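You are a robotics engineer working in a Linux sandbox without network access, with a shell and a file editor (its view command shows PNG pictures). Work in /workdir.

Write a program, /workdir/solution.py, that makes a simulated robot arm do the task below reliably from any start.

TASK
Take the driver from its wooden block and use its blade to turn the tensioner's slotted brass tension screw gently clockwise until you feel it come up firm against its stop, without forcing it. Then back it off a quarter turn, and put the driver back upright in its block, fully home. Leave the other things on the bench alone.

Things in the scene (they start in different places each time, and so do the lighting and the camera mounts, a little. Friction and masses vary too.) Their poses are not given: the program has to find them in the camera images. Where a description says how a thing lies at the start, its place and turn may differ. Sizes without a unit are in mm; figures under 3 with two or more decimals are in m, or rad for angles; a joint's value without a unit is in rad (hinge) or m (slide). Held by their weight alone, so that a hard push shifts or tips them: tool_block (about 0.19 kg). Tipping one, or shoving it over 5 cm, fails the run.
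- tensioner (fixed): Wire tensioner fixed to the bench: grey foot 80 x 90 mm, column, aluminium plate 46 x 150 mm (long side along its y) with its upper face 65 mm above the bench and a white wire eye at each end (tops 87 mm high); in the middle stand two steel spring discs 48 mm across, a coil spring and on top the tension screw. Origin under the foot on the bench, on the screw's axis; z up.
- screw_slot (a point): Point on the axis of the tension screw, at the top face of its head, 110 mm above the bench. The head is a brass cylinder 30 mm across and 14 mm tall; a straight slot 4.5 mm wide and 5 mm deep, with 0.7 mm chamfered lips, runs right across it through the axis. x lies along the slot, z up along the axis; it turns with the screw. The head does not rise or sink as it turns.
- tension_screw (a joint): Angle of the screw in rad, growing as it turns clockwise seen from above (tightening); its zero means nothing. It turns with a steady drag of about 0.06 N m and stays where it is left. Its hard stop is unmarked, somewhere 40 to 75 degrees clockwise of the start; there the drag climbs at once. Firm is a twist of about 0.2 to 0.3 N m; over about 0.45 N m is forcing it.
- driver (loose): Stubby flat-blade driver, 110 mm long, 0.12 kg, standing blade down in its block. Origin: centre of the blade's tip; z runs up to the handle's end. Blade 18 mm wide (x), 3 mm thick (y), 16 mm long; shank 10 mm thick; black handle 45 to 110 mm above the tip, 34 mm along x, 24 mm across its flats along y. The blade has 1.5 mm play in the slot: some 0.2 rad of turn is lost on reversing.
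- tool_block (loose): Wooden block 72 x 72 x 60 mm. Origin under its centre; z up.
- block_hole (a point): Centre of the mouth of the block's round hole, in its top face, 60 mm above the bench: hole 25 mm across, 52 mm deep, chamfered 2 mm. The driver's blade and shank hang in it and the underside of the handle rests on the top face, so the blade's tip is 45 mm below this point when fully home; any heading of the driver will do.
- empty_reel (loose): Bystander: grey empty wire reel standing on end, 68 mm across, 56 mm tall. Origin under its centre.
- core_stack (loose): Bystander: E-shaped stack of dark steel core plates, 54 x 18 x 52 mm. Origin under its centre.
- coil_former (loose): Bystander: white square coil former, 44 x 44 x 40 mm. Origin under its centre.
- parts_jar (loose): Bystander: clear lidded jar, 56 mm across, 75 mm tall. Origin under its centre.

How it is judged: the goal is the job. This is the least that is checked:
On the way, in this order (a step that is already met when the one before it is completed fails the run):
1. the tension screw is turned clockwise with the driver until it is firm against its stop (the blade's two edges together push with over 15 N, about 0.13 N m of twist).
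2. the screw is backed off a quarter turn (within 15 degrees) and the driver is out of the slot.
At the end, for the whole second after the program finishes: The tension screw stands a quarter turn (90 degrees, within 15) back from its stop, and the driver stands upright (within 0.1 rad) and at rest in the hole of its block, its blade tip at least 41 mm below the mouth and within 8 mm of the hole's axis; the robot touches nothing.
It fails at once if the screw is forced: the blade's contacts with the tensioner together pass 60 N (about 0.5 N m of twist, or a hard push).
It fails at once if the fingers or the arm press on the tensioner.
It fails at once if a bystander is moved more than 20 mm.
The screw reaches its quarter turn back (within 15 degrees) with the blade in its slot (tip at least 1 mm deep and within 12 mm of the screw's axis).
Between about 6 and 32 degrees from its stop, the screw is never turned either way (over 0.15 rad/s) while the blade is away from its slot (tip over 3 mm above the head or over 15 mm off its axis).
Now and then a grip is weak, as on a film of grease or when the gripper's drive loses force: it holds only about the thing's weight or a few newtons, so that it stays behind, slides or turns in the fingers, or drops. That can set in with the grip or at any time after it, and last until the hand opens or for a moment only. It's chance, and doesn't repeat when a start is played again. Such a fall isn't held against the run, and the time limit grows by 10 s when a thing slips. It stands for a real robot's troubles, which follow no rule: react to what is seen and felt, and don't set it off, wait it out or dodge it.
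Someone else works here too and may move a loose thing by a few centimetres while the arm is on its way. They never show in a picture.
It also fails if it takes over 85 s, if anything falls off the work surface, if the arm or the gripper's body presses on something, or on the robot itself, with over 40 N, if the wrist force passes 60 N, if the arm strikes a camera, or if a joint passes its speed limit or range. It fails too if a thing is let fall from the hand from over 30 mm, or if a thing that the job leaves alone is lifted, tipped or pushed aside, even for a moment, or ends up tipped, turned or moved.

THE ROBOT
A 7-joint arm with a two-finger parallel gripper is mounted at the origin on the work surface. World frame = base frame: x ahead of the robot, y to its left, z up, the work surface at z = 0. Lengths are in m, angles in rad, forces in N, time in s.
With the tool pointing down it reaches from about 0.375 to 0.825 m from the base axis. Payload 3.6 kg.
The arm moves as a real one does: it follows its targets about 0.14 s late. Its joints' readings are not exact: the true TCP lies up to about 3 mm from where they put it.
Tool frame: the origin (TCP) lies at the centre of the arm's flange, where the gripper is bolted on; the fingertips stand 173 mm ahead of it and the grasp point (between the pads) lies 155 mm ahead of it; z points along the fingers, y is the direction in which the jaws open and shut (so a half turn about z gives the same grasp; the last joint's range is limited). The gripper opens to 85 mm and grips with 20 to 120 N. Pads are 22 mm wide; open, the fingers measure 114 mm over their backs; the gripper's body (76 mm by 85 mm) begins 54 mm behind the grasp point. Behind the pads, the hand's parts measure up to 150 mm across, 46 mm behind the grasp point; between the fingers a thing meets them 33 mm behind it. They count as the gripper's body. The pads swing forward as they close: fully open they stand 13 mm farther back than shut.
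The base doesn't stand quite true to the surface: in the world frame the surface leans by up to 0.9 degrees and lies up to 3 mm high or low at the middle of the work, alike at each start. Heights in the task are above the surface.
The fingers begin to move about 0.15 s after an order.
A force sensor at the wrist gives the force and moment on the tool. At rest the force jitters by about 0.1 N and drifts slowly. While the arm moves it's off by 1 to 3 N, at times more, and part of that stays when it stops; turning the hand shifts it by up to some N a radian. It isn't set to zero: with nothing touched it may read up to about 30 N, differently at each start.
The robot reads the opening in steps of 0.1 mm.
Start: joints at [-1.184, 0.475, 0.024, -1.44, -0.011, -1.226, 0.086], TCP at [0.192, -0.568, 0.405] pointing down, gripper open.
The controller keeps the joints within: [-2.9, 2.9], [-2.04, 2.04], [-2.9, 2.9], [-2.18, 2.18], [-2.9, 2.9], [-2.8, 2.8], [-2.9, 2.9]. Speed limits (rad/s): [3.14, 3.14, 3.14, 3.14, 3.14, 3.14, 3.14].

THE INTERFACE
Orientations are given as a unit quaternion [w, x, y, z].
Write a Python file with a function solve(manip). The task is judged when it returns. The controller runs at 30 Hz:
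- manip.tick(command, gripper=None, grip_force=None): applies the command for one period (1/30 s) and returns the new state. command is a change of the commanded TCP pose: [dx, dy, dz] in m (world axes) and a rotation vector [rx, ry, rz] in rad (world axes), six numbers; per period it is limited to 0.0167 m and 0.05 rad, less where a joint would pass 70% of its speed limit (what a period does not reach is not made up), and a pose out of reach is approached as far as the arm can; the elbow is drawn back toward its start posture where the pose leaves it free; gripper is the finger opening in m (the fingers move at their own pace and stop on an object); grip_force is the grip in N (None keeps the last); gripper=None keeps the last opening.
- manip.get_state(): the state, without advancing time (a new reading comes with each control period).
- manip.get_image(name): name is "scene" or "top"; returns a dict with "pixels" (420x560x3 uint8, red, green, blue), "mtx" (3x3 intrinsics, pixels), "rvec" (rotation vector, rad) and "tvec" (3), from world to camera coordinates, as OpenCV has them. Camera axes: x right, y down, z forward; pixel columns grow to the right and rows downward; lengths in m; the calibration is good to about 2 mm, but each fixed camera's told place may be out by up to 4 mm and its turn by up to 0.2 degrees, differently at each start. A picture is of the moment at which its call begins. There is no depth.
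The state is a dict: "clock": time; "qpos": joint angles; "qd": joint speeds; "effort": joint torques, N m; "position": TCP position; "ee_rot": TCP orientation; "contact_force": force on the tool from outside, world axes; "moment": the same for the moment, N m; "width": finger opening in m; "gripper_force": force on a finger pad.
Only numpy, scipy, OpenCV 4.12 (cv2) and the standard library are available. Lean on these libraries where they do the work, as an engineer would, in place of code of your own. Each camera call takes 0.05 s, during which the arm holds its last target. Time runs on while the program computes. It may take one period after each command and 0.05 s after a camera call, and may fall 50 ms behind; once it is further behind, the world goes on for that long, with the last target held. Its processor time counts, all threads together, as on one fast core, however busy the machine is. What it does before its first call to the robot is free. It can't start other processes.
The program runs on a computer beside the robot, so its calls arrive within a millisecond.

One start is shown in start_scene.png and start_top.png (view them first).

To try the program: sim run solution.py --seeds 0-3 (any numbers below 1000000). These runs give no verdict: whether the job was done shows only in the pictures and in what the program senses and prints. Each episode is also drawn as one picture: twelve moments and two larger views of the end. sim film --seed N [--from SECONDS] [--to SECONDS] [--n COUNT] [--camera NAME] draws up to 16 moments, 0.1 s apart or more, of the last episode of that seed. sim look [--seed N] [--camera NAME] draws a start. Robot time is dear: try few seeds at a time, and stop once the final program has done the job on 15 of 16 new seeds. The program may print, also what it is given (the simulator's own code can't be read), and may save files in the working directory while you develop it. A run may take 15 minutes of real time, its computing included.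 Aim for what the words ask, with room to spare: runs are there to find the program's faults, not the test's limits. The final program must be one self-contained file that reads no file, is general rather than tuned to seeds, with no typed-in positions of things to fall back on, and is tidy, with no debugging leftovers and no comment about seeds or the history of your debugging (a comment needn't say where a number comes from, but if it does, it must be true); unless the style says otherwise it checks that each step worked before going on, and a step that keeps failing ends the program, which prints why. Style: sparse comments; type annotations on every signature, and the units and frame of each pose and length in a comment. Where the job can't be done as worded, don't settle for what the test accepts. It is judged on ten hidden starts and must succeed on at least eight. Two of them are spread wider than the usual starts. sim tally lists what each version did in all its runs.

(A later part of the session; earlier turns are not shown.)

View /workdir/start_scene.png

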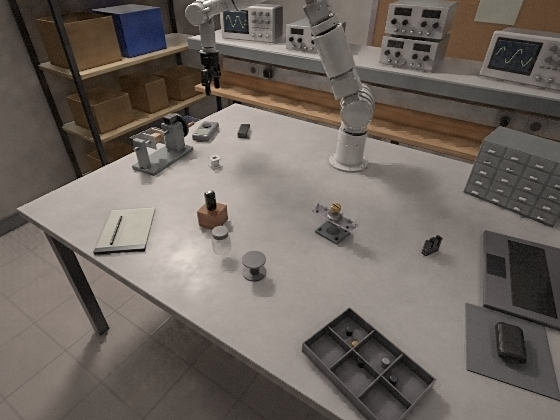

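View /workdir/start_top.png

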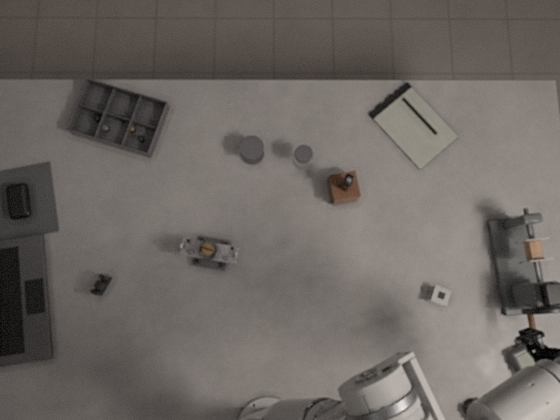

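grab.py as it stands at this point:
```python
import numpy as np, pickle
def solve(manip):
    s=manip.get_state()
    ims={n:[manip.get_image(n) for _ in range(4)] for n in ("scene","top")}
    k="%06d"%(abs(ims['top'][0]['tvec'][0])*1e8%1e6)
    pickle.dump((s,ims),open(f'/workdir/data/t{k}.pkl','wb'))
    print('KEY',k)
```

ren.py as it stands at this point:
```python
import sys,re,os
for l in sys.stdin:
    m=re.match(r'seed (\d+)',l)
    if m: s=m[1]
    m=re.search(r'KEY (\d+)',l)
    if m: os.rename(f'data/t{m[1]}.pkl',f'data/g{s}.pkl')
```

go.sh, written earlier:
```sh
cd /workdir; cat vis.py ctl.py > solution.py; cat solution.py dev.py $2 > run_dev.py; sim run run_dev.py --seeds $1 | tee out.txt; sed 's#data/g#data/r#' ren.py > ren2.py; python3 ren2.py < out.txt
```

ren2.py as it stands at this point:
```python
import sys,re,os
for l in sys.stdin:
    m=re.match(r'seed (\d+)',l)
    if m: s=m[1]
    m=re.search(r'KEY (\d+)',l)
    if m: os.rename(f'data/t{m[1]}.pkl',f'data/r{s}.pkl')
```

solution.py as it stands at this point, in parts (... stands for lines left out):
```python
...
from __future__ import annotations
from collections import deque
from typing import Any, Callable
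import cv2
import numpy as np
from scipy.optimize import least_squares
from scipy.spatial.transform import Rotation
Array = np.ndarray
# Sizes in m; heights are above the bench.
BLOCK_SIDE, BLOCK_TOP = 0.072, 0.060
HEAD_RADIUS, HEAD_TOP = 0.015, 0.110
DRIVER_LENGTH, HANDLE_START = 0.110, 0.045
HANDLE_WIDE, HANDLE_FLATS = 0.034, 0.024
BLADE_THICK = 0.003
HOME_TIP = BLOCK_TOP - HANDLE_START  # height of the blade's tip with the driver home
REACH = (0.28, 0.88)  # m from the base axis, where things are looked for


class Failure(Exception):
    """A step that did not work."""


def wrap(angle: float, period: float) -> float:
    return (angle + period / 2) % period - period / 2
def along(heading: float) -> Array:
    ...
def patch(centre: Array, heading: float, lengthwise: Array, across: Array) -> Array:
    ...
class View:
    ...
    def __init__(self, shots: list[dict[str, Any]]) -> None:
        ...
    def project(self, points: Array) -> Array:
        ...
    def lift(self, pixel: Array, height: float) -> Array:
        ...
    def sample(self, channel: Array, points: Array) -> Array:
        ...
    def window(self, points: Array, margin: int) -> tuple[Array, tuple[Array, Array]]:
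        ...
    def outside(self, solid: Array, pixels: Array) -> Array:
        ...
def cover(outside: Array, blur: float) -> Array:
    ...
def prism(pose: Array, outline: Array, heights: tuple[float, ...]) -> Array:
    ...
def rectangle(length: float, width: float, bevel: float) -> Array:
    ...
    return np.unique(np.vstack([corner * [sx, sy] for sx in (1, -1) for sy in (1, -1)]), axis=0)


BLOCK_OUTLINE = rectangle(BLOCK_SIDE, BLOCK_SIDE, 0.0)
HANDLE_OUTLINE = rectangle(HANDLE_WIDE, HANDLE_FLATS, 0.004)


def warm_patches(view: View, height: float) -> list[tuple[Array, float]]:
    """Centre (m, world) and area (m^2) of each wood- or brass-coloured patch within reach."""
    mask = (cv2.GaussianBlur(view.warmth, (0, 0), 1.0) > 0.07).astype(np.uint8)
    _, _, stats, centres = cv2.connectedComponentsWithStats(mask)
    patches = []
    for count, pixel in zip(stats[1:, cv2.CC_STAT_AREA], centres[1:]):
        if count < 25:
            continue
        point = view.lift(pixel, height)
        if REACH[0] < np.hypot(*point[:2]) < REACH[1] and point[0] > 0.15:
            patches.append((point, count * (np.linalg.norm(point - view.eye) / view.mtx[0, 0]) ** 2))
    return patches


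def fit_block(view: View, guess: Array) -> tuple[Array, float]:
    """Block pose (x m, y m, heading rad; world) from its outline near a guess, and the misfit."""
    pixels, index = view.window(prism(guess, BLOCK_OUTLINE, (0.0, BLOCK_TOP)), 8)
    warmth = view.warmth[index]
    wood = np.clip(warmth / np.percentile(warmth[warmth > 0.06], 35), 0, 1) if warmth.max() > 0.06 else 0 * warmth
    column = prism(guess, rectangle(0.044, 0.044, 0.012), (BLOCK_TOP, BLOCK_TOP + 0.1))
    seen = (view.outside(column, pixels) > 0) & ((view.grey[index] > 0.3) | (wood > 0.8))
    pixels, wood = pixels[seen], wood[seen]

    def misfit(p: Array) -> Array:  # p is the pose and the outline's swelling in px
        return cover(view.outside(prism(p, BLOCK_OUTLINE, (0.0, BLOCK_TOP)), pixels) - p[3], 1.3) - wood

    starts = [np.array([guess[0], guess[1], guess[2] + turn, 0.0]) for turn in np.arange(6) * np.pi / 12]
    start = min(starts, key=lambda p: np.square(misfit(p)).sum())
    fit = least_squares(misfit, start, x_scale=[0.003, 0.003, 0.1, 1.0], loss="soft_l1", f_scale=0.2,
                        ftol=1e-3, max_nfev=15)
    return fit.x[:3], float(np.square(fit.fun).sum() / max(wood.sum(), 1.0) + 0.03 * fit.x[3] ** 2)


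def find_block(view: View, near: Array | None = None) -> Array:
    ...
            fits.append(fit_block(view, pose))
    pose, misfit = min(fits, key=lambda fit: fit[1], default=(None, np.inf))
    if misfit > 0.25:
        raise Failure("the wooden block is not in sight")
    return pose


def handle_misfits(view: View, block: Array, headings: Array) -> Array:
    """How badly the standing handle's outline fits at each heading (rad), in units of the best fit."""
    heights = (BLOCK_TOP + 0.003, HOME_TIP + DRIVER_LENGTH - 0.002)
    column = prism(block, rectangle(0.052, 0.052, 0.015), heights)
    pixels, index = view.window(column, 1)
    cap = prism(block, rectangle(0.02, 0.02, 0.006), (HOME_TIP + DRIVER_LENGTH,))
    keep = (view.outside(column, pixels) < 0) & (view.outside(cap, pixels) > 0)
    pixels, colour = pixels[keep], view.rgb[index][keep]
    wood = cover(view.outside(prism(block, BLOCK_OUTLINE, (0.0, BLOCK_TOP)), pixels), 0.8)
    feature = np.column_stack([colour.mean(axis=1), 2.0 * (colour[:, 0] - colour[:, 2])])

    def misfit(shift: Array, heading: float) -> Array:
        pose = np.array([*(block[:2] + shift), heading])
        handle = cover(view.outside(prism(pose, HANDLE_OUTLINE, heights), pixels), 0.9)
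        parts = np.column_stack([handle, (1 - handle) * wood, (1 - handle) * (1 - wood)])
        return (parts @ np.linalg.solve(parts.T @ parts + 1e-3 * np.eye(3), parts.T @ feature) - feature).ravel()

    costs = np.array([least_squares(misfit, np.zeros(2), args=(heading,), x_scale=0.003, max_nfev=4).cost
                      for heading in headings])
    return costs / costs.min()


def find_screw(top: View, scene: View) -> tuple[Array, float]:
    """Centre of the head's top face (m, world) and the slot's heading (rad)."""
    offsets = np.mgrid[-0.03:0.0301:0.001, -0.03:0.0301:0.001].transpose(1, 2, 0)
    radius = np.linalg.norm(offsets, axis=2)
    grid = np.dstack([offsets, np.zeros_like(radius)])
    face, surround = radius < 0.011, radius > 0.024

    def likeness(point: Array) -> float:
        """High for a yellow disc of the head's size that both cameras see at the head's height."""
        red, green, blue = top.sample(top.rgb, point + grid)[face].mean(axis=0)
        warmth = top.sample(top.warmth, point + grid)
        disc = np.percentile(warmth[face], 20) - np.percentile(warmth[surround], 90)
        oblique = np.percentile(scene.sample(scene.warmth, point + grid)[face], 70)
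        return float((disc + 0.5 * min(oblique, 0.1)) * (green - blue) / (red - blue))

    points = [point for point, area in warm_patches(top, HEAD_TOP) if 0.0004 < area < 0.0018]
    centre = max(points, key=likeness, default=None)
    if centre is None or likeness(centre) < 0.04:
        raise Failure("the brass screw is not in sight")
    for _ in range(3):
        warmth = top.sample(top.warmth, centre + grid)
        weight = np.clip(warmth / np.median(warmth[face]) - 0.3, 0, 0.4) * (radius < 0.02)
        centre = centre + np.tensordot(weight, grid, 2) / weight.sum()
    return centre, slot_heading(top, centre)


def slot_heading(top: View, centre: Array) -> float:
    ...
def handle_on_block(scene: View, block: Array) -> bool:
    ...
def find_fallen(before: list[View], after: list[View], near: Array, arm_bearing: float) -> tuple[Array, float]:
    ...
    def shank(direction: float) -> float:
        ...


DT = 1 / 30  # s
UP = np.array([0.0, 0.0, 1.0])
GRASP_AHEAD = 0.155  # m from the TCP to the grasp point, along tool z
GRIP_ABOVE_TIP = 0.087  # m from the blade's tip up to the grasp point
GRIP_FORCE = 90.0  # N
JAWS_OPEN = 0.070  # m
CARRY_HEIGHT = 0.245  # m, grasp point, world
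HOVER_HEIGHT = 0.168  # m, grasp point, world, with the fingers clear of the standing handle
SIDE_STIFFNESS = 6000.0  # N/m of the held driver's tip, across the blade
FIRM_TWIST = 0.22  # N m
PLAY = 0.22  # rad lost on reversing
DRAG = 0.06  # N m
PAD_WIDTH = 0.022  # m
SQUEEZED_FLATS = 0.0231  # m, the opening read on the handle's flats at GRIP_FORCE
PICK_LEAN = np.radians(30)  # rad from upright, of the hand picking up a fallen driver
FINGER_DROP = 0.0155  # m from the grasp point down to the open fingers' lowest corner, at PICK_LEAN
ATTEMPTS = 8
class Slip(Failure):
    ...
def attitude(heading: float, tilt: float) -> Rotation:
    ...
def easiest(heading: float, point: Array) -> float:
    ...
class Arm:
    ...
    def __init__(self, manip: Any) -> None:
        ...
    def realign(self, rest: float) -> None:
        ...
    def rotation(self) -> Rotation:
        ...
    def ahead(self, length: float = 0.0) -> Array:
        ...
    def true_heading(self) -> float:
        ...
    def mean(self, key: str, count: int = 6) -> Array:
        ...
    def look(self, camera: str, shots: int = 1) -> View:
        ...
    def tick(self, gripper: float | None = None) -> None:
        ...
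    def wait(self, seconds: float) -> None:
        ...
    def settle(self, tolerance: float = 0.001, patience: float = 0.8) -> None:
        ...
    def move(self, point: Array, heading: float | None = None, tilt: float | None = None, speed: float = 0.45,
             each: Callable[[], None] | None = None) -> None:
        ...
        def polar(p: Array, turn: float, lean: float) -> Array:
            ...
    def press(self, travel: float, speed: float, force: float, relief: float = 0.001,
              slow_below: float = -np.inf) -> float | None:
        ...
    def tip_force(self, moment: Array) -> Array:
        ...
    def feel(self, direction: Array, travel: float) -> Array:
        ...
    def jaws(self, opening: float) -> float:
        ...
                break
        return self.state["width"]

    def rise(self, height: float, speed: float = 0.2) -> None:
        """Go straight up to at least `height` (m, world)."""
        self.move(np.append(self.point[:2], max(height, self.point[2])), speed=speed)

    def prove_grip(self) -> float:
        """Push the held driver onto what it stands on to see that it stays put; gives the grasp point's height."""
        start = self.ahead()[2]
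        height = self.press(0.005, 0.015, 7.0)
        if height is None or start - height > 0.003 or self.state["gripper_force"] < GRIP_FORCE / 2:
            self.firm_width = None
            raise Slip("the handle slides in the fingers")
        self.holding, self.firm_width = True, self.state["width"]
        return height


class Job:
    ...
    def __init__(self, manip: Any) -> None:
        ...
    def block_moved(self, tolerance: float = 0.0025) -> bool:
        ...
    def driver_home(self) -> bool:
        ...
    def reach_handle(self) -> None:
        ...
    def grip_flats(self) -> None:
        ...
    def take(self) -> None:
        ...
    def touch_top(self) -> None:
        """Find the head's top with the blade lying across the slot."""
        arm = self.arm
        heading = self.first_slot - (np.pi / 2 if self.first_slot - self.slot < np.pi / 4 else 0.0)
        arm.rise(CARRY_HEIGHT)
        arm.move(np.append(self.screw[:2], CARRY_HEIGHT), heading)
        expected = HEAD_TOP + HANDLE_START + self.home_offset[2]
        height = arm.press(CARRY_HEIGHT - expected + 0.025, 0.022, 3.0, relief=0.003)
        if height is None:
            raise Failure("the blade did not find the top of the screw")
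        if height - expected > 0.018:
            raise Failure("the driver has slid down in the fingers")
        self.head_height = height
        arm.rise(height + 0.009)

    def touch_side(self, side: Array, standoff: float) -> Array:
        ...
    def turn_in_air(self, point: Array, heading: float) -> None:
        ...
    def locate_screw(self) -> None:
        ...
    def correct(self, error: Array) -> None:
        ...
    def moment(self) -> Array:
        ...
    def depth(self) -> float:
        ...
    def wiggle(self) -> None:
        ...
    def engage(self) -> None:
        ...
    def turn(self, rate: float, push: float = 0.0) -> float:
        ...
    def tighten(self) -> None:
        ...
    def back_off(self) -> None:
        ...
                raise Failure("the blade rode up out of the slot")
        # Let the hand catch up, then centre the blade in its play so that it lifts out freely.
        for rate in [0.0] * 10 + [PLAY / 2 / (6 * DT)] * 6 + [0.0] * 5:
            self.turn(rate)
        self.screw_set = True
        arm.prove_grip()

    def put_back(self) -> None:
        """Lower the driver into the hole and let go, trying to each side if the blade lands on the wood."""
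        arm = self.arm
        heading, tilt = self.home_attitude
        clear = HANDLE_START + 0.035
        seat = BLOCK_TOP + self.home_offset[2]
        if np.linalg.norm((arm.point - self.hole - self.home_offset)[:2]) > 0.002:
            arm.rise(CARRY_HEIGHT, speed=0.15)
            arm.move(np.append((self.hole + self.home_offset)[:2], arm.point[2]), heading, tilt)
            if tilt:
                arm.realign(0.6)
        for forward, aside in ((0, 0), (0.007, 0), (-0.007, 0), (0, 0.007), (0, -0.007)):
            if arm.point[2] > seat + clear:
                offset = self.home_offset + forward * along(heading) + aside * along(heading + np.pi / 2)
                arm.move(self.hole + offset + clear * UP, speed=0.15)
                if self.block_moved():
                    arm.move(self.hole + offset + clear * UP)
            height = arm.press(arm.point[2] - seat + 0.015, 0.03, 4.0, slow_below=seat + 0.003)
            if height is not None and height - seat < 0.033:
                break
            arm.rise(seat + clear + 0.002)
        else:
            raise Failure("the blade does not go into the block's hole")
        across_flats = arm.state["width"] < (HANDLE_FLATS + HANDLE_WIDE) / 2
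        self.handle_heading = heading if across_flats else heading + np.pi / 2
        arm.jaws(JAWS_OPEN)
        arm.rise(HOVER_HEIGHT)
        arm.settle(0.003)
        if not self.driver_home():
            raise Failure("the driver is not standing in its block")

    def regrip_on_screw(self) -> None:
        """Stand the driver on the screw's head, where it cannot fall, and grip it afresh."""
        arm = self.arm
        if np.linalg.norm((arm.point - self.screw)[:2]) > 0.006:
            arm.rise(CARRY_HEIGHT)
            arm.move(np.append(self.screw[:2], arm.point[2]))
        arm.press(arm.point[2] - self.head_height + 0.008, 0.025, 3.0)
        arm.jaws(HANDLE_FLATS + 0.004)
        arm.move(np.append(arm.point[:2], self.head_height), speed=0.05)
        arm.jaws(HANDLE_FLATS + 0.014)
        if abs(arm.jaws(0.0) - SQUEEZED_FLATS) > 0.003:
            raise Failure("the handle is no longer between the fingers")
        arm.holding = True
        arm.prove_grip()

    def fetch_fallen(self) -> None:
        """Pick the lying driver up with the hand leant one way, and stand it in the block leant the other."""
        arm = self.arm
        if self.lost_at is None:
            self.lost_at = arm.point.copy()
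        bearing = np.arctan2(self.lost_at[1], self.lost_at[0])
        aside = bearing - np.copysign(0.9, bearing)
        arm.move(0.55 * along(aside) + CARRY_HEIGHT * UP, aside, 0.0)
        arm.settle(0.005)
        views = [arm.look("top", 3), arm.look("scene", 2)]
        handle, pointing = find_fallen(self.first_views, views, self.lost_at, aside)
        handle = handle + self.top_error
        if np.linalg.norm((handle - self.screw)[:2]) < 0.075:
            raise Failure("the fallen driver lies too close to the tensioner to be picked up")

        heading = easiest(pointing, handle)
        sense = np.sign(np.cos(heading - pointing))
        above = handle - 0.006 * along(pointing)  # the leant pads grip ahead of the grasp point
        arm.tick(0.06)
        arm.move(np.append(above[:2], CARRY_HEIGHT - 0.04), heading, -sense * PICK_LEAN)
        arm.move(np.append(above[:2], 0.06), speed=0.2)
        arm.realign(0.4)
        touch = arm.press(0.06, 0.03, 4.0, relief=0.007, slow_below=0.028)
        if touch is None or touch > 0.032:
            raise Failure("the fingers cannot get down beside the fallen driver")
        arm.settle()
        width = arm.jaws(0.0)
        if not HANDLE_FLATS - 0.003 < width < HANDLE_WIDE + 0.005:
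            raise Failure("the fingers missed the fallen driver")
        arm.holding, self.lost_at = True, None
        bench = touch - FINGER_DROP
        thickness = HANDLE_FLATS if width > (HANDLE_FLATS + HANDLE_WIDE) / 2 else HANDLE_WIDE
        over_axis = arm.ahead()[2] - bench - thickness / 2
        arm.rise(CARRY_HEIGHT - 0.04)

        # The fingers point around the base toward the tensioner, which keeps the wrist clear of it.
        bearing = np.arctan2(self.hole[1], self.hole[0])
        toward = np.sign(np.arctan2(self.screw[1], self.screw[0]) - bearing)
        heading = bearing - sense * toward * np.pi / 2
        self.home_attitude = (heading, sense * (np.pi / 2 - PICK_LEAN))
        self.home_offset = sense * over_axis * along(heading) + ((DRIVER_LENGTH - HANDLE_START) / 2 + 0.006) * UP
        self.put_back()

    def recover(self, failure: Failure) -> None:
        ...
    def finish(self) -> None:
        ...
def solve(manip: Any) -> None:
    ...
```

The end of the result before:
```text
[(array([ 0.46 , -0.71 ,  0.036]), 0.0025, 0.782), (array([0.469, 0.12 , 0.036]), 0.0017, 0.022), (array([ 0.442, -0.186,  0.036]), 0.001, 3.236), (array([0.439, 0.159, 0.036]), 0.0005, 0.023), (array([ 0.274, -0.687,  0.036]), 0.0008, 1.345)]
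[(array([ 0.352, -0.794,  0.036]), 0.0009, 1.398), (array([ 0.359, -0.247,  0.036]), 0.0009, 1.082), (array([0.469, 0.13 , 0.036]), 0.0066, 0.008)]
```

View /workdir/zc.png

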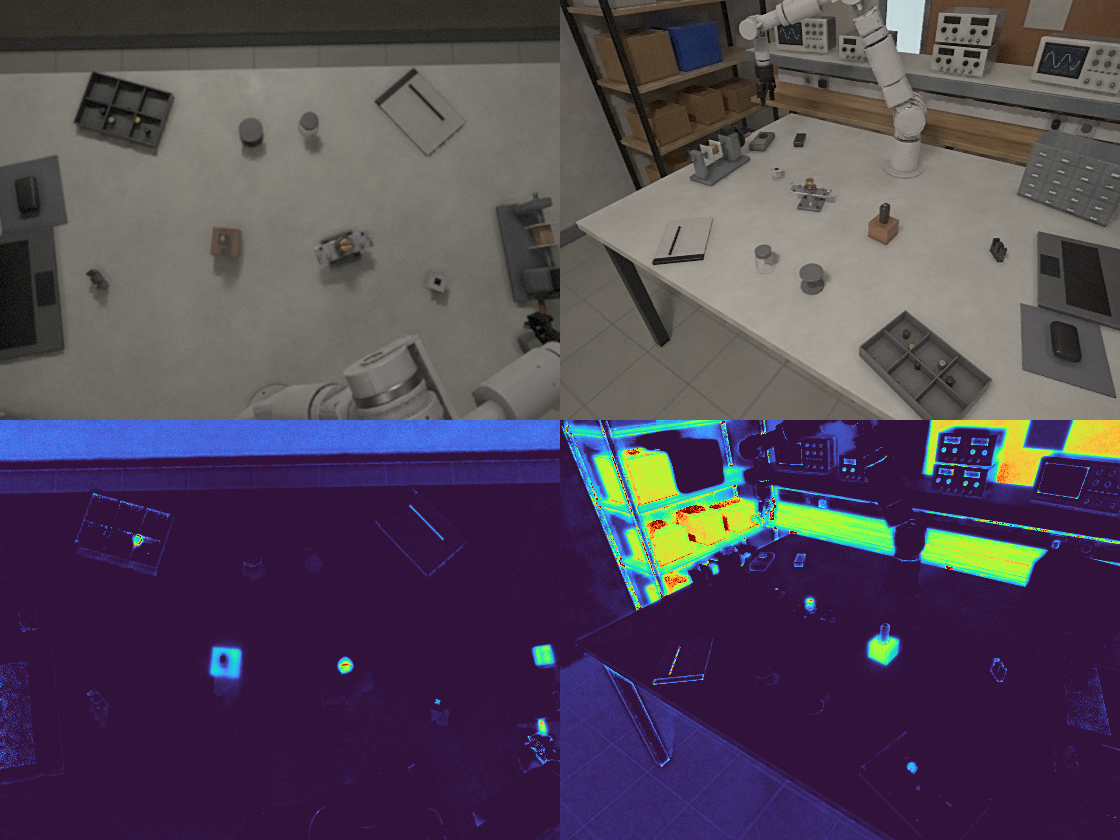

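```bash
cd /workdir; sim run grab.py --seeds 20-43 | python3 ren.py; cp solution.py sol_v14.py; python3 - <<'E'
s=open('vis.py').read()
def rep(a,b):
    global s
    assert s.count(a)==1,(a,s.count(a)); s=s.replace(a,b)
rep('''def warm_patches(view: View, height: float) -> list[tuple[Array, float]]:
    """Centre (m, world) and area (m^2) of each wood- or brass-coloured patch within reach."""''','''def warm_patches(view: View, height: float, level: float) -> list[tuple[Array, float]]:
    """Centre (m, world, at `height`) and area (m^2) of each patch within reach that is warmer than `level`."""''')
rep("(0, 0), 1.0) > 0.07)","(0, 0), 1.0) > level)")
rep("where things are looked for\n","where things are looked for\nWARMTH_LEVELS = (0.07, 0.04, 0.022)  # glare can wash most of the colour out of wood and brass\n")
rep('''    wood = np.clip(warmth / np.percentile(warmth[warmth > 0.06], 35), 0, 1) if warmth.max() > 0.06 else 0 * warmth
''','''    coloured = warmth >= min(0.06, 0.45 * np.percentile(warmth, 95), warmth.max())
    wood = np.clip(warmth / max(np.percentile(warmth[coloured], 35), 0.01), 0, 1)
''')
a=s.index("    fits = []\n"); b=s.index("def handle_misfits")
s=s[:a]+'''    for level in WARMTH_LEVELS:
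        fits = []
        for point, area in warm_patches(view, 0.6 * BLOCK_TOP, level):
            if 0.002 < area < 0.015 and (near is None or np.linalg.norm(point[:2] - near[:2]) < 0.12):
                pose, _ = fit_block(view, np.array([point[0], point[1], 0.0]))
                fits.append(fit_block(view, pose))
        pose, misfit = min(fits, key=lambda fit: fit[1], default=(None, np.inf))
        if misfit < 0.25:
            return pose
    raise Failure("the wooden block is not in sight")


'''+s[b:]
rep("float((disc + 0.5 * min(oblique, 0.1)) * (green - blue) / (red - blue))","float(disc * np.clip(oblique / 0.04, 0.3, 1.0) * (green - blue) / max(red - blue, 0.01))")
rep("    points = [point for point, area in warm_patches(top, HEAD_TOP) if 0.0004 < area < 0.0018]\n","""    points = [point for level in WARMTH_LEVELS for point, area in warm_patches(top, HEAD_TOP, level)
              if 0.0004 < area < 0.0018]
""")
rep("likeness(centre) < 0.04","likeness(centre) < 0.015")
open('vis.py','w').write(s)
E
cat vis.py ctl.py > solution.py; cat > tp.py <<'E'
import pickle,glob,re,solution as S,sol_v14 as O
from solution import *
import inspect
src=inspect.getsource(S.find_screw).replace("    if centre is None","    L.append((likeness(centre),max([likeness(p) for p in points if np.linalg.norm(p-centre)>.03] or [0])))\n    if centre is None"); S.L=[]; exec(src,S.__dict__)
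def wash(sh,k):
    o=[]
    for x in sh:
        p=x['pixels'].astype(np.float32); m=np.median(p[140:280,140:420].reshape(-1,3),0); q=p/m; g=q.mean(2,keepdims=True)
        o.append(dict(x,pixels=np.clip((g+k*(q-g))*m,0,255).round().astype(np.uint8)))
    return o
T=[]
for f in sorted(glob.glob('data/g*.pkl'),key=lambda f:int(f[6:-4])):
    d=pickle.load(open(f,'rb'))[1]; out=f[6:-4]
    for k in (1,.5):
        top,sc=View(wash(d['top'][:3],k)),View(wash(d['scene'][:2],k))
        try:
            b=find_block(top); bs=find_block(sc,b); s,h=S.find_screw(top,sc)
            if k==1:
                ref=(b,bs,s,h); out+=' rB %.2f rS %.2f gap %4.1f mis %.2f %.2f like %.3f/%.3f home %d'%(np.hypot(*b[:2]),np.hypot(*s[:2]),np.linalg.norm((b-bs)[:2])*1e3,fit_block(top,b)[1],fit_block(sc,bs)[1],*S.L[-1],handle_on_block(sc,bs))
                try: out+=' old %.1f'%(np.linalg.norm((O.find_block(top)-b)[:2])*1e3)
                except Exception: out+=' old FAIL'
                u=np.round(top.project(s)).astype(int); cr=cv2.resize(np.clip(top.rgb[u[1]-10:u[1]+10,u[0]-10:u[0]+10,::-1]*200,0,255).astype(np.uint8),(160,160),interpolation=cv2.INTER_CUBIC)
                for sg in(1,-1): cv2.polylines(cr,[((top.project(np.array([s+sg*.013*along(h),s+sg*.024*along(h)]))-u+10.5)*8).astype(np.int32)],0,(0,255,0))
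                T.append(cr)
            else: out+=' | washed %.1f %.1f %.1f %.0f'%(*[np.linalg.norm((x-y)[:2])*1e3 for x,y in zip((b,bs,s),ref)],np.degrees(h-ref[3]))
        except Failure as e: out+=' FAIL %s %s'%(k,e)
    print(out)
T+=[T[0]*0]*(-len(T)%10); cv2.imwrite('zc.png',np.vstack([np.hstack(T[i:i+10]) for i in range(0,len(T),10)]))
E
python3 tp.py
```

View /workdir/zc.png

```text
0 rB 0.56 rS 0.55 gap 11.9 mis 0.02 0.01 like 0.069/0.025 home 1 old 0.0 | washed 0.0 0.1 0.0 0
1 rB 0.66 rS 0.53 gap  9.3 mis 0.01 0.01 like 0.074/0.022 home 1 old 0.0 | washed 0.1 0.1 0.1 1
2 rB 0.59 rS 0.59 gap 10.8 mis 0.01 0.01 like 0.078/0.014 home 1 old 0.0 | washed 0.0 0.1 0.0 0
3 rB 0.53 rS 0.58 gap  2.9 mis 0.02 0.01 like 0.073/0.015 home 1 old 0.0 | washed 0.0 0.0 0.0 0
4 rB 0.66 rS 0.59 gap  4.9 mis 0.02 0.03 like 0.076/0.016 home 1 old 0.0 | washed 0.0 0.0 0.0 0
5 rB 0.61 rS 0.59 gap  6.5 mis 0.02 0.01 like 0.079/0.016 home 1 old 0.0 | washed 0.0 0.0 0.1 0
6 rB 0.58 rS 0.50 gap  8.7 mis 0.01 0.01 like 0.065/0.018 home 1 old 0.0 | washed 0.0 0.0 0.1 0
7 rB 0.52 rS 0.61 gap  5.9 mis 0.03 0.01 like 0.081/0.023 home 1 old 0.0 | washed 0.0 0.0 0.1 0
8 rB 0.57 rS 0.54 gap  7.1 mis 0.02 0.01 like 0.080/0.012 home 1 old 0.0 | washed 0.1 0.1 0.1 0
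9 rB 0.52 rS 0.69 gap  7.1 mis 0.02 0.01 like 0.075/0.016 home 1 old 0.0 | washed 0.0 0.1 0.1 0
10 rB 0.54 rS 0.59 gap  9.3 mis 0.02 0.01 like 0.064/0.017 home 1 old 0.0 | washed 0.0 0.0 0.1 1
11 rB 0.50 rS 0.50 gap  8.4 mis 0.01 0.02 like 0.081/0.013 home 1 old 0.0 | washed 0.1 0.5 0.0 0
20 rB 0.61 rS 0.64 gap  1.8 mis 0.02 0.02 like 0.041/0.013 home 1 old 0.0 | washed 0.2 0.2 0.1 1
21 rB 0.57 rS 0.55 gap  4.3 mis 0.02 0.01 like 0.057/0.027 home 1 old 0.1 | washed 0.0 0.1 0.0 1
22 rB 0.51 rS 0.62 gap  5.5 mis 0.01 0.01 like 0.073/0.014 home 1 old 0.0 | washed 0.1 0.0 0.0 -1
23 rB 0.52 rS 0.65 gap  8.7 mis 0.01 0.01 like 0.074/0.020 home 1 old 0.0 | washed 0.0 0.0 0.0 -1
24 rB 0.58 rS 0.44 gap  5.9 mis 0.01 0.01 like 0.081/0.027 home 1 old 0.0 | washed 0.0 0.0 0.1 0
25 rB 0.46 rS 0.50 gap  9.8 mis 0.02 0.01 like 0.067/0.020 home 1 old 0.1 | washed 0.0 0.1 0.0 0
26 rB 0.65 rS 0.58 gap 12.8 mis 0.02 0.01 like 0.070/0.018 home 1 old 0.0 | washed 0.0 0.0 0.0 0
27 rB 0.50 rS 0.54 gap  6.0 mis 0.01 0.01 like 0.073/0.017 home 1 old 0.0 | washed 0.0 0.0 0.2 1
28 rB 0.46 rS 0.59 gap  7.2 mis 0.02 0.01 like 0.072/0.028 home 1 old 0.0 | washed 0.0 0.1 0.0 -1
29 rB 0.66 rS 0.45 gap 11.5 mis 0.01 0.01 like 0.080/0.026 home 1 old 0.0 | washed 0.1 0.1 0.0 0
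30 rB 0.54 rS 0.62 gap  7.5 mis 0.01 0.01 like 0.070/0.018 home 1 old 0.0 | washed 0.1 0.6 0.1 0
31 rB 0.65 rS 0.61 gap 14.0 mis 0.02 0.02 like 0.074/0.013 home 1 old 0.0 | washed 0.3 0.1 0.0 0
32 rB 0.57 rS 0.54 gap 13.4 mis 0.01 0.01 like 0.084/0.022 home 1 old 0.0 | washed 0.1 0.0 0.0 0
33 rB 0.63 rS 0.62 gap  6.6 mis 0.01 0.01 like 0.069/0.015 home 1 old 0.0 | washed 0.1 0.0 0.0 0
34 rB 0.46 rS 0.44 gap  3.6 mis 0.02 0.01 like 0.059/0.014 home 1 old 0.1 | washed 0.0 0.0 0.1 0
35 rB 0.48 rS 0.57 gap  6.0 mis 0.02 0.02 like 0.067/0.019 home 1 old 0.1 | washed 0.0 1.2 0.1 0
36 rB 0.64 rS 0.48 gap  8.1 mis 0.01 0.01 like 0.072/0.032 home 1 old 0.0 | washed 0.0 0.1 0.0 0
37 rB 0.53 rS 0.59 gap  5.1 mis 0.02 0.01 like 0.071/0.022 home 1 old 0.0 | washed 0.1 0.1 0.1 -1
38 rB 0.53 rS 0.63 gap  6.4 mis 0.02 0.01 like 0.063/0.018 home 1 old 0.0 | washed 0.1 0.0 0.1 1
39 rB 0.47 rS 0.53 gap  2.8 mis 0.03 0.01 like 0.071/0.015 home 1 old 0.0 | washed 0.1 0.0 0.0 0
40 rB 0.52 rS 0.49 gap  8.4 mis 0.02 0.01 like 0.062/0.018 home 1 old 0.1 | washed 0.1 0.0 0.1 0
41 rB 0.62 rS 0.70 gap  6.3 mis 0.01 0.01 like 0.052/0.021 home 1 old 0.0 | washed 0.0 0.1 0.0 0
42 rB 0.44 rS 0.55 gap  2.3 mis 0.02 0.01 like 0.056/0.022 home 1 old 0.1 | washed 0.0 0.1 0.0 0
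43 rB 0.50 rS 0.52 gap  7.8 mis 0.02 0.01 like 0.080/0.017 home 1 old 0.0 | washed 0.0 0.1 0.0 -1
115 rB 0.48 rS 0.47 gap  7.8 mis 0.02 0.01 like 0.077/0.029 home 1 old FAIL | washed 0.1 0.1 0.1 1
```

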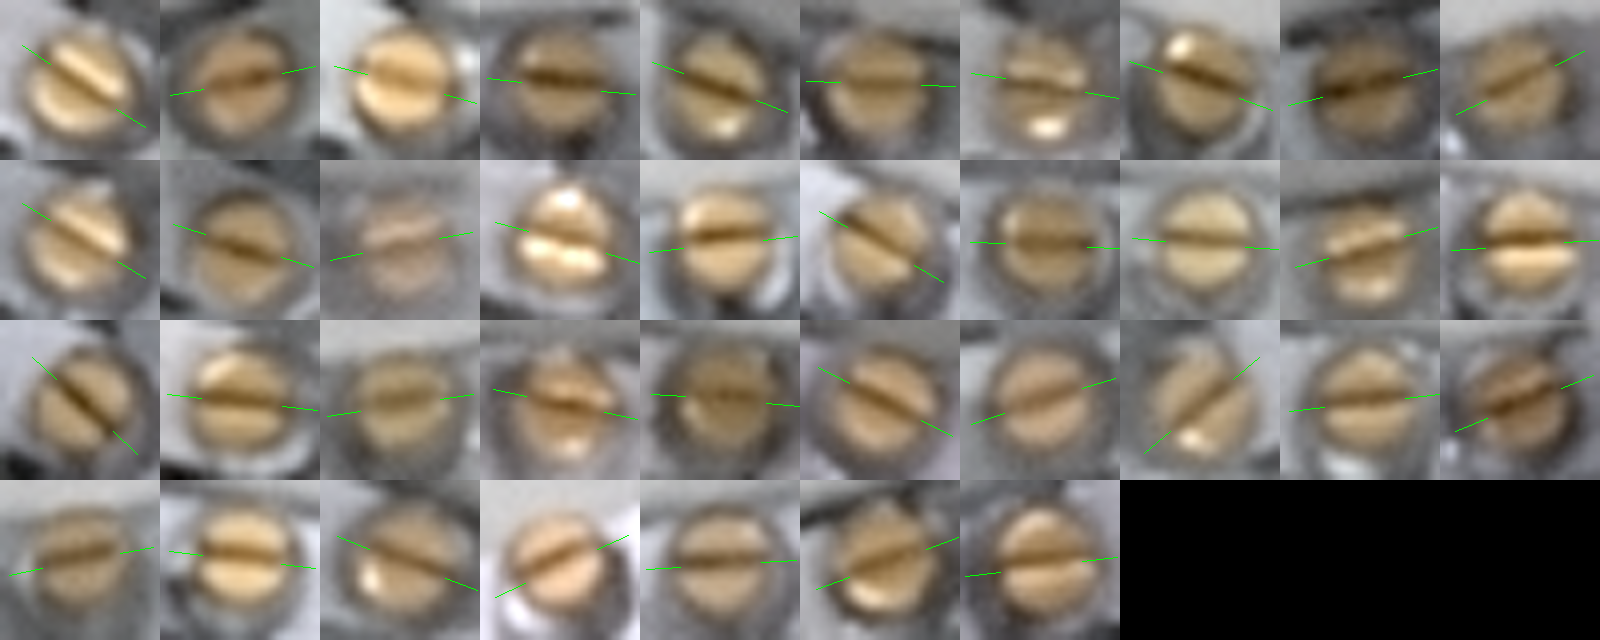

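```bash
cd /workdir; python3 -m pyflakes solution.py; awk 'length>120' solution.py; sim run solution.py --seeds 200-207 | tee a1.txt | grep -v drawn
```

```text
seed 200: ran (47.93 s, 0.11 s of it while the program computed)
  peaks (forces smoothed over 0.04 s; joint_speed as a share of its limit): {'wrist_N': 17.22, 'joint_speed': 0.41}
  printed:
    Firm at 0.22 N m after 74 degrees.
    Done: the screw is a quarter turn back from its stop and the driver is in its block.
seed 201: ran (52.47 s, 0.08 s of it while the program computed)
  peaks (forces smoothed over 0.04 s; joint_speed as a share of its limit): {'wrist_N': 17.11, 'joint_speed': 0.42}
  printed:
    Firm at 0.25 N m after 76 degrees.
    Done: the screw is a quarter turn back from its stop and the driver is in its block.
seed 202: ran (42.17 s, 0.08 s of it while the program computed)
  peaks (forces smoothed over 0.04 s; joint_speed as a share of its limit): {'wrist_N': 18.06, 'joint_speed': 0.44}
  printed:
    Firm at 0.24 N m after 66 degrees.
    Done: the screw is a quarter turn back from its stop and the driver is in its block.
seed 203: ran (44.47 s, 0.08 s of it while the program computed)
  peaks (forces smoothed over 0.04 s; joint_speed as a share of its limit): {'wrist_N': 14.41, 'joint_speed': 0.51}
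  printed:
    Firm at 0.23 N m after 64 degrees.
    Done: the screw is a quarter turn back from its stop and the driver is in its block.
seed 204: ran (89.13 s, 0.26 s of it while the program computed)
  peaks (forces smoothed over 0.04 s; joint_speed as a share of its limit): {'wrist_N': 19.46, 'joint_speed': 0.81}
  printed:
    At 10.9 s: the grip went weak.
    At 22.1 s: the driver is not standing in its block.
    Firm at 0.25 N m after 59 degrees.
    At 77.2 s: the handle slides in the fingers.
    Done: the screw is a quarter turn back from its stop and the driver is in its block.
seed 205: ran (44.64 s, 0.06 s of it while the program computed)
  peaks (forces smoothed over 0.04 s; joint_speed as a share of its limit): {'wrist_N': 15.88, 'joint_speed': 0.43}
  printed:
    Firm at 0.24 N m after 85 degrees.
    Done: the screw is a quarter turn back from its stop and the driver is in its block.
seed 206: ran (46.98 s, 0.06 s of it while the program computed)
  peaks (forces smoothed over 0.04 s; joint_speed as a share of its limit): {'wrist_N': 15.47, 'joint_speed': 0.41}
  printed:
    Firm at 0.25 N m after 69 degrees.
    Done: the screw is a quarter turn back from its stop and the driver is in its block.
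seed 207: ran (44.18 s, 0.1 s of it while the program computed)
  peaks (forces smoothed over 0.04 s; joint_speed as a share of its limit): {'wrist_N': 14.07, 'joint_speed': 0.43}
  printed:
    Firm at 0.23 N m after 79 degrees.
    Done: the screw is a quarter turn back from its stop and the driver is in its block.
8 run
```

```bash
cd /workdir; sim film --seed 204 --from 10 --to 25 --n 16; grep "204 drawn" a1.txt; cp $(grep "204 drawn" a1.txt | sed 's/.*picture: //') f204.png; cp $(ls -t pics/part_*_204.png | head -1) p204.png
```

View /workdir/p204.png

View /workdir/f204.png

```text
picture: /workdir/pics/part_3_204.png
seed 204 drawn, picture: /workdir/pics/film_91_204.png
```

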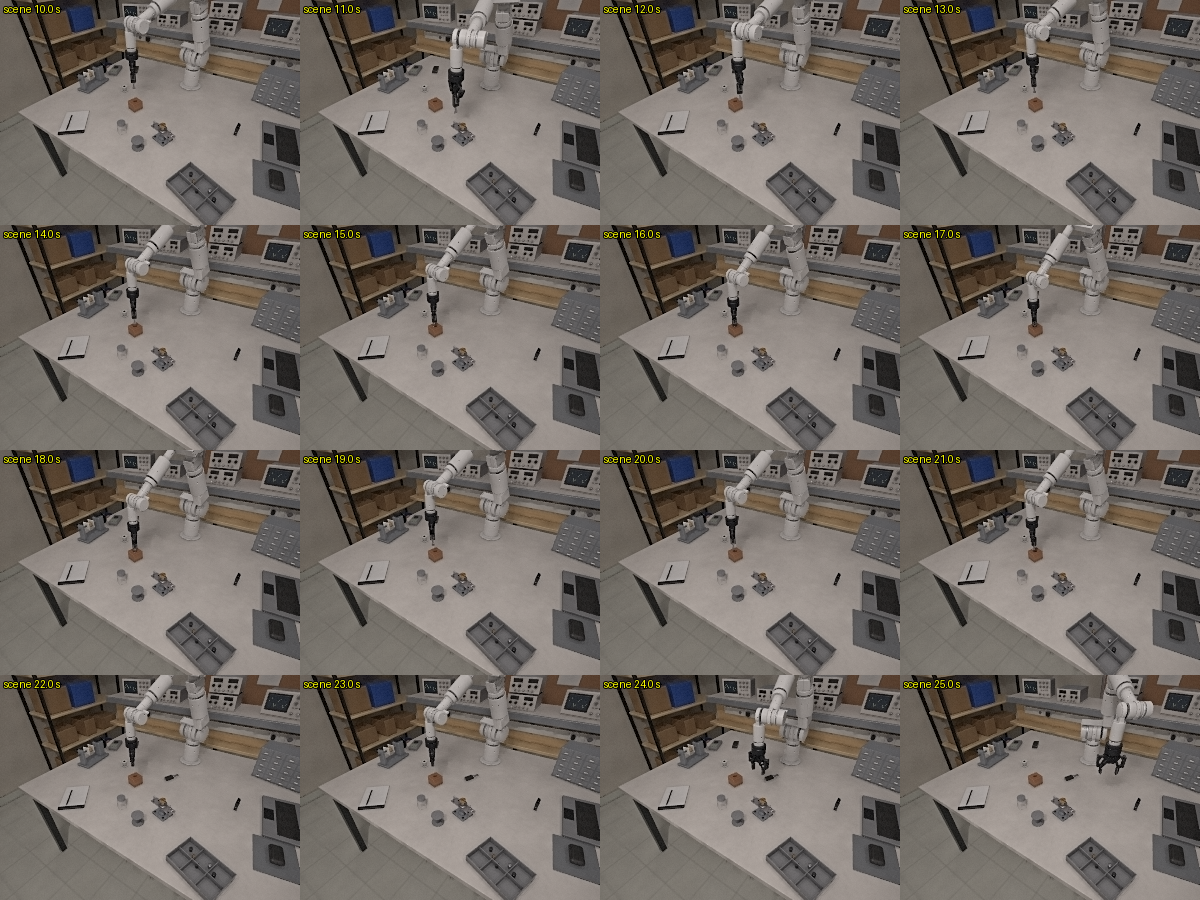

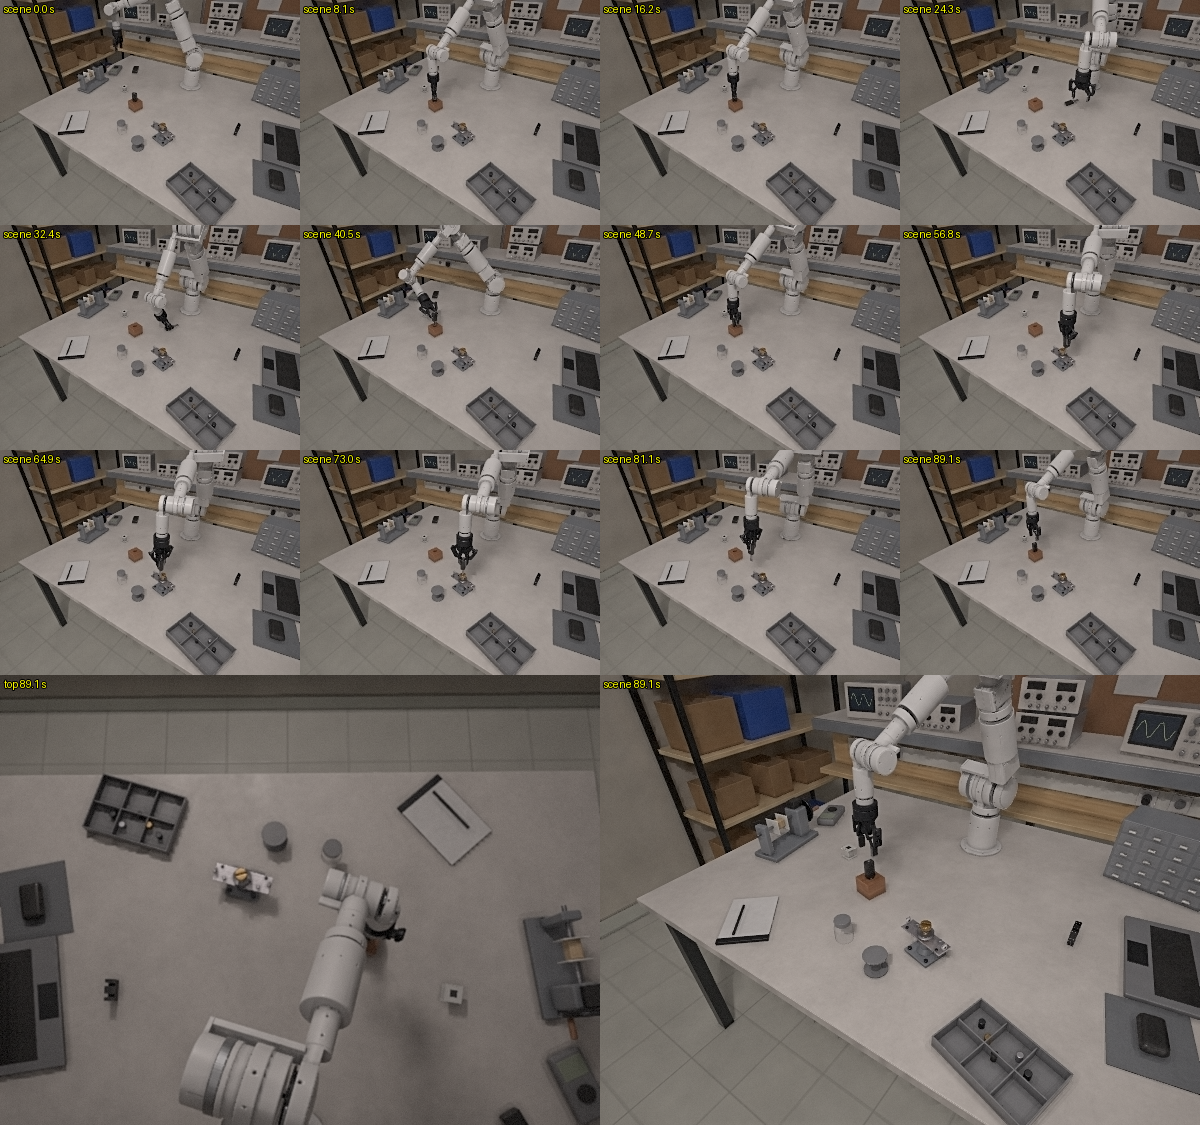

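```bash
cd /workdir; sim tally | tail -2; python3 - <<'E'
s=open('ctl.py').read()
def rep(a,b):
    global s
    assert s.count(a)==1,(a,s.count(a)); s=s.replace(a,b)
rep('''    def prove_grip(self)''','''    def carry(self, point: Array, heading: float, tilt: float = 0.0) -> None:
        """Move over a point (m, world) at carrying height. Stopping short would swing a weakly held driver."""
        width, self.firm_width = self.firm_width, None
        forces = []
        self.move(np.append(point[:2], CARRY_HEIGHT), heading, tilt,
                  each=lambda: forces.append(self.state["gripper_force"]))
        if width and min(forces) < GRIP_FORCE / 2:
            raise Slip("the grip went weak on the way")
        self.firm_width = width

    def regrip(self, height: float) -> None:
        """Grip the standing driver afresh, with the grasp point at `height` (m, world)."""
        self.jaws(JAWS_LOOSE)
        self.move(np.append(self.point[:2], height), speed=0.05)
        self.jaws(JAWS_LOOSE + 0.01)
        if abs(self.jaws(0.0) - SQUEEZED_FLATS) > 0.003:
            raise Failure("the handle is no longer between the fingers")
        self.holding = True
        self.prove_grip()

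    def prove_grip(self)''')
rep("JAWS_OPEN = 0.070  # m\n","JAWS_OPEN = 0.070  # m\nJAWS_LOOSE = HANDLE_FLATS + 0.004  # m; lets the handle slide but keeps it upright\n")
rep("        arm.move(np.append(self.screw[:2], CARRY_HEIGHT), heading)\n","        arm.carry(self.screw, heading)\n")
a=s.index("        arm.jaws(HANDLE_FLATS + 0.004)"); b=s.index("    def fetch_fallen")
s=s[:a]+"        arm.regrip(self.head_height)\n\n"+s[b:]
rep("            arm.move(np.append((self.hole + self.home_offset)[:2], arm.point[2]), heading, tilt)\n","            arm.carry(self.hole + self.home_offset, heading, tilt)\n")
rep("((0, 0), (0.007, 0), (-0.007, 0), (0, 0.007), (0, -0.007))","((0, 0), (0.007, 0), (-0.007, 0), (0, 0.007), (0, -0.007), (0.014, 0), (-0.014, 0))")
rep('''            height = arm.press(arm.point[2] - seat + 0.015, 0.03, 4.0, slow_below=seat + 0.003)
            if height is not None and height - seat < 0.033:
                break
''','''            if self.seat_driver(seat):
                break
''')
rep('''    def put_back(self)''','''    def seat_driver(self, seat: float) -> bool:
        """Go down until the driver rests, and tell whether it is home; `seat` is the height (m) due for that."""
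        arm = self.arm
        height = arm.press(arm.point[2] - seat + 0.015, 0.03, 4.0, slow_below=seat + 0.003)
        if height is None:
            return False
        if height < seat + 0.015:
            return True
        if arm.tilt or (arm.firm_width and height > seat + HANDLE_START - 0.004):
            return False
        # The driver may have slid either way. Loose fingers get down to the seat only if it is in the hole.
        arm.jaws(JAWS_LOOSE)
        if arm.press(arm.point[2] - seat, 0.025, 3.0) is None:
            return True
        arm.regrip(seat + HANDLE_START)
        return False

    def put_back(self)''')
open('ctl.py','w').write(s)
E
cat > h_a.py <<'E'

_c=Arm.carry
def _carry(s,*a,n=[0]):
    _c(s,*a); n[0]+=1
    if n[0]==1: s.firm_width=None; raise Slip('injected, arriving over the screw')
Arm.carry=_carry
def HOOK(box,g):
    j=box['j']
    if box['tag']=='put_back' and 'p' not in box and np.linalg.norm((j.arm.point-j.hole)[:2])<.05:
        box['p']=1; j.home_offset-=.009*along(j.home_attitude[0]); j.arm.firm_width+=.01
    if box['tag']=='seat_driver': j.arm.firm_width=None
    return g
E
cat > h_b.py <<'E'

def HOOK(box,g):
    j=box['j']
    if box['tag']=='seat_driver' and 'p' not in box: box['p']=j.arm.state['clock']
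    if 'p' in box and j.arm.state['clock']-box['p']<.3: return .0245 if j.arm.state['clock']-box['p']<.08 else 0.
    return g
E
bash go.sh 204 h_a.py | grep -v "KEY"; bash go.sh 115 h_b.py | grep -v KEY; python3 - <<'E'
import pickle
for s in (204,115):
    log,_=pickle.load(open(f'data/r{s}.pkl','rb')); print(s,' '.join('%.1f:%s z%.0f w%.0f|'%(l['clock'],l['tag'][:4],l['position'][2]*1e3-155,l['width']*1e3) for l in log[::12] if l['tag'] in('seat_driver','put_back')))
E
```

```text
version 15, run_dev.py: 2 runs, on seeds 101,105; peak wrist force 17 N, highest fall 0 mm, largest shift of a thing to be left alone 0 mm
version 16, solution.py as it stands: 8 runs, on seeds 200-207; peak wrist force 20 N, highest fall 122 mm, largest shift of a thing to be left alone 0 mm
seed 204: stopped at 43.19 s: the program stopped with an error, or used up its computing time (43.19 s, 0.07 s of it while the program computed)
  peaks (forces smoothed over 0.04 s; joint_speed as a share of its limit): {'wrist_N': 16.96, 'joint_speed': 0.41}
  printed:
    Traceback (most recent call last):
      File "/workdir/run_dev.py", line 903, in solve
        _solve(P())
        ~~~~~~^^^^^
      File "/workdir/run_dev.py", line 870, in solve
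        job.finish()
        ~~~~~~~~~~^^
      File "/workdir/run_dev.py", line 856, in finish
        self.put_back()
        ~~~~~~~~~~~~~^^
      File "/workdir/run_dev.py", line 755, in put_back
        arm.carry(self.hole + self.home_offset, heading, tilt)
        ~~~~~~~~~^^^^^^^^^^^^^^^^^^^^^^^^^^^^^^^^^^^^^^^^^^^^^
      File "/workdir/run_dev.py", line 919, in _carry
        _c(s,*a); n[0]+=1
        ~~^^^^^^
      File "/workdir/run_dev.py", line 460, in carry
        self.move(np.append(point[:2], CARRY_HEIGHT), heading, tilt,
        ~~~~~~~~~^^^^^^^^^^^^^^^^^^^^^^^^^^^^^^^^^^^^^^^^^^^^^^^^^^^
      File "/workdir/run_dev.py", line 390, in move
        self.tick()
        ~~~~~~~~~^^
      File "/workdir/run_dev.py", line 890, in tick
        try: _tick(s,*a,**k)
             ~~~~~^^^^^^^^^^
      File "/workdir/run_dev.py", line 352, in tick
        self.state = self.manip.tick(command, gripper=gripper, grip_force=GRIP_FORCE)
                     ~~~~~~~~~~~~~~~^^^^^^^^^^^^^^^^^^^^^^^^^^^^^^^^^^^^^^^^^^^^^^^^^
      File "/workdir/run_dev.py", line 901, in tick
        if 'HOOK' in globals(): gripper=HOOK(box,gripper)
                                        ~~~~^^^^^^^^^^^^^
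      File "/workdir/run_dev.py", line 925, in HOOK
        box['p']=1; j.home_offset-=.009*along(j.home_attitude[0]); j.arm.firm_width+=.01
                                                                   ^^^^^^^^^^^^^^^^^^^^^
    TypeError: unsupported operand type(s) for +=: 'NoneType' and 'float'
    At 11.5 s: injected, arriving over the screw.
    Firm at 0.23 N m after 58 degrees.
seed 204 drawn, picture: /workdir/pics/film_92_204.png
1 run
seed 115: ran (48.49 s, 0.09 s of it while the program computed)
  peaks (forces smoothed over 0.04 s; joint_speed as a share of its limit): {'wrist_N': 18.92, 'joint_speed': 0.39}
  printed:
    Firm at 0.24 N m after 52 degrees.
    Done: the screw is a quarter turn back from its stop and the driver is in its block.
    T 43.2 grip_flats@6.6 engage@24.9 tighten@27.0 back_off@31.3 put_back@35.8 put_back@41.7
    peak twist 0.270 q7 2.64 handle guess/used [0. 0.]
    grip force min/med [84. 84.] width [0.0236 0.0236 0.0236]
    slot: start -83, blade at stop 45, end 140 -> seen back-off 89
seed 115 drawn, picture: /workdir/pics/film_93_115.png
1 run
204 40.5:put_ z194 w23| 40.9:put_ z229 w23| 41.3:put_ z245 w23| 41.7:put_ z247 w23| 42.1:put_ z247 w23| 42.5:put_ z247 w23| 42.9:put_ z247 w23|
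115 36.1:put_ z195 w24| 36.5:put_ z241 w24| 36.9:put_ z246 w24| 37.3:put_ z247 w24| 37.7:put_ z247 w24| 38.1:put_ z233 w24| 38.5:seat z184 w24| 38.9:seat z172 w24| 39.3:seat z160 w24| 39.7:seat z148 w24| 40.1:seat z136 w24| 40.5:seat z124 w24| 40.9:seat z112 w24| 41.3:seat z103 w24| 41.7:put_ z102 w24| 42.1:put_ z103 w70| 42.5:put_ z115 w70| 42.9:put_ z165 w70|
```

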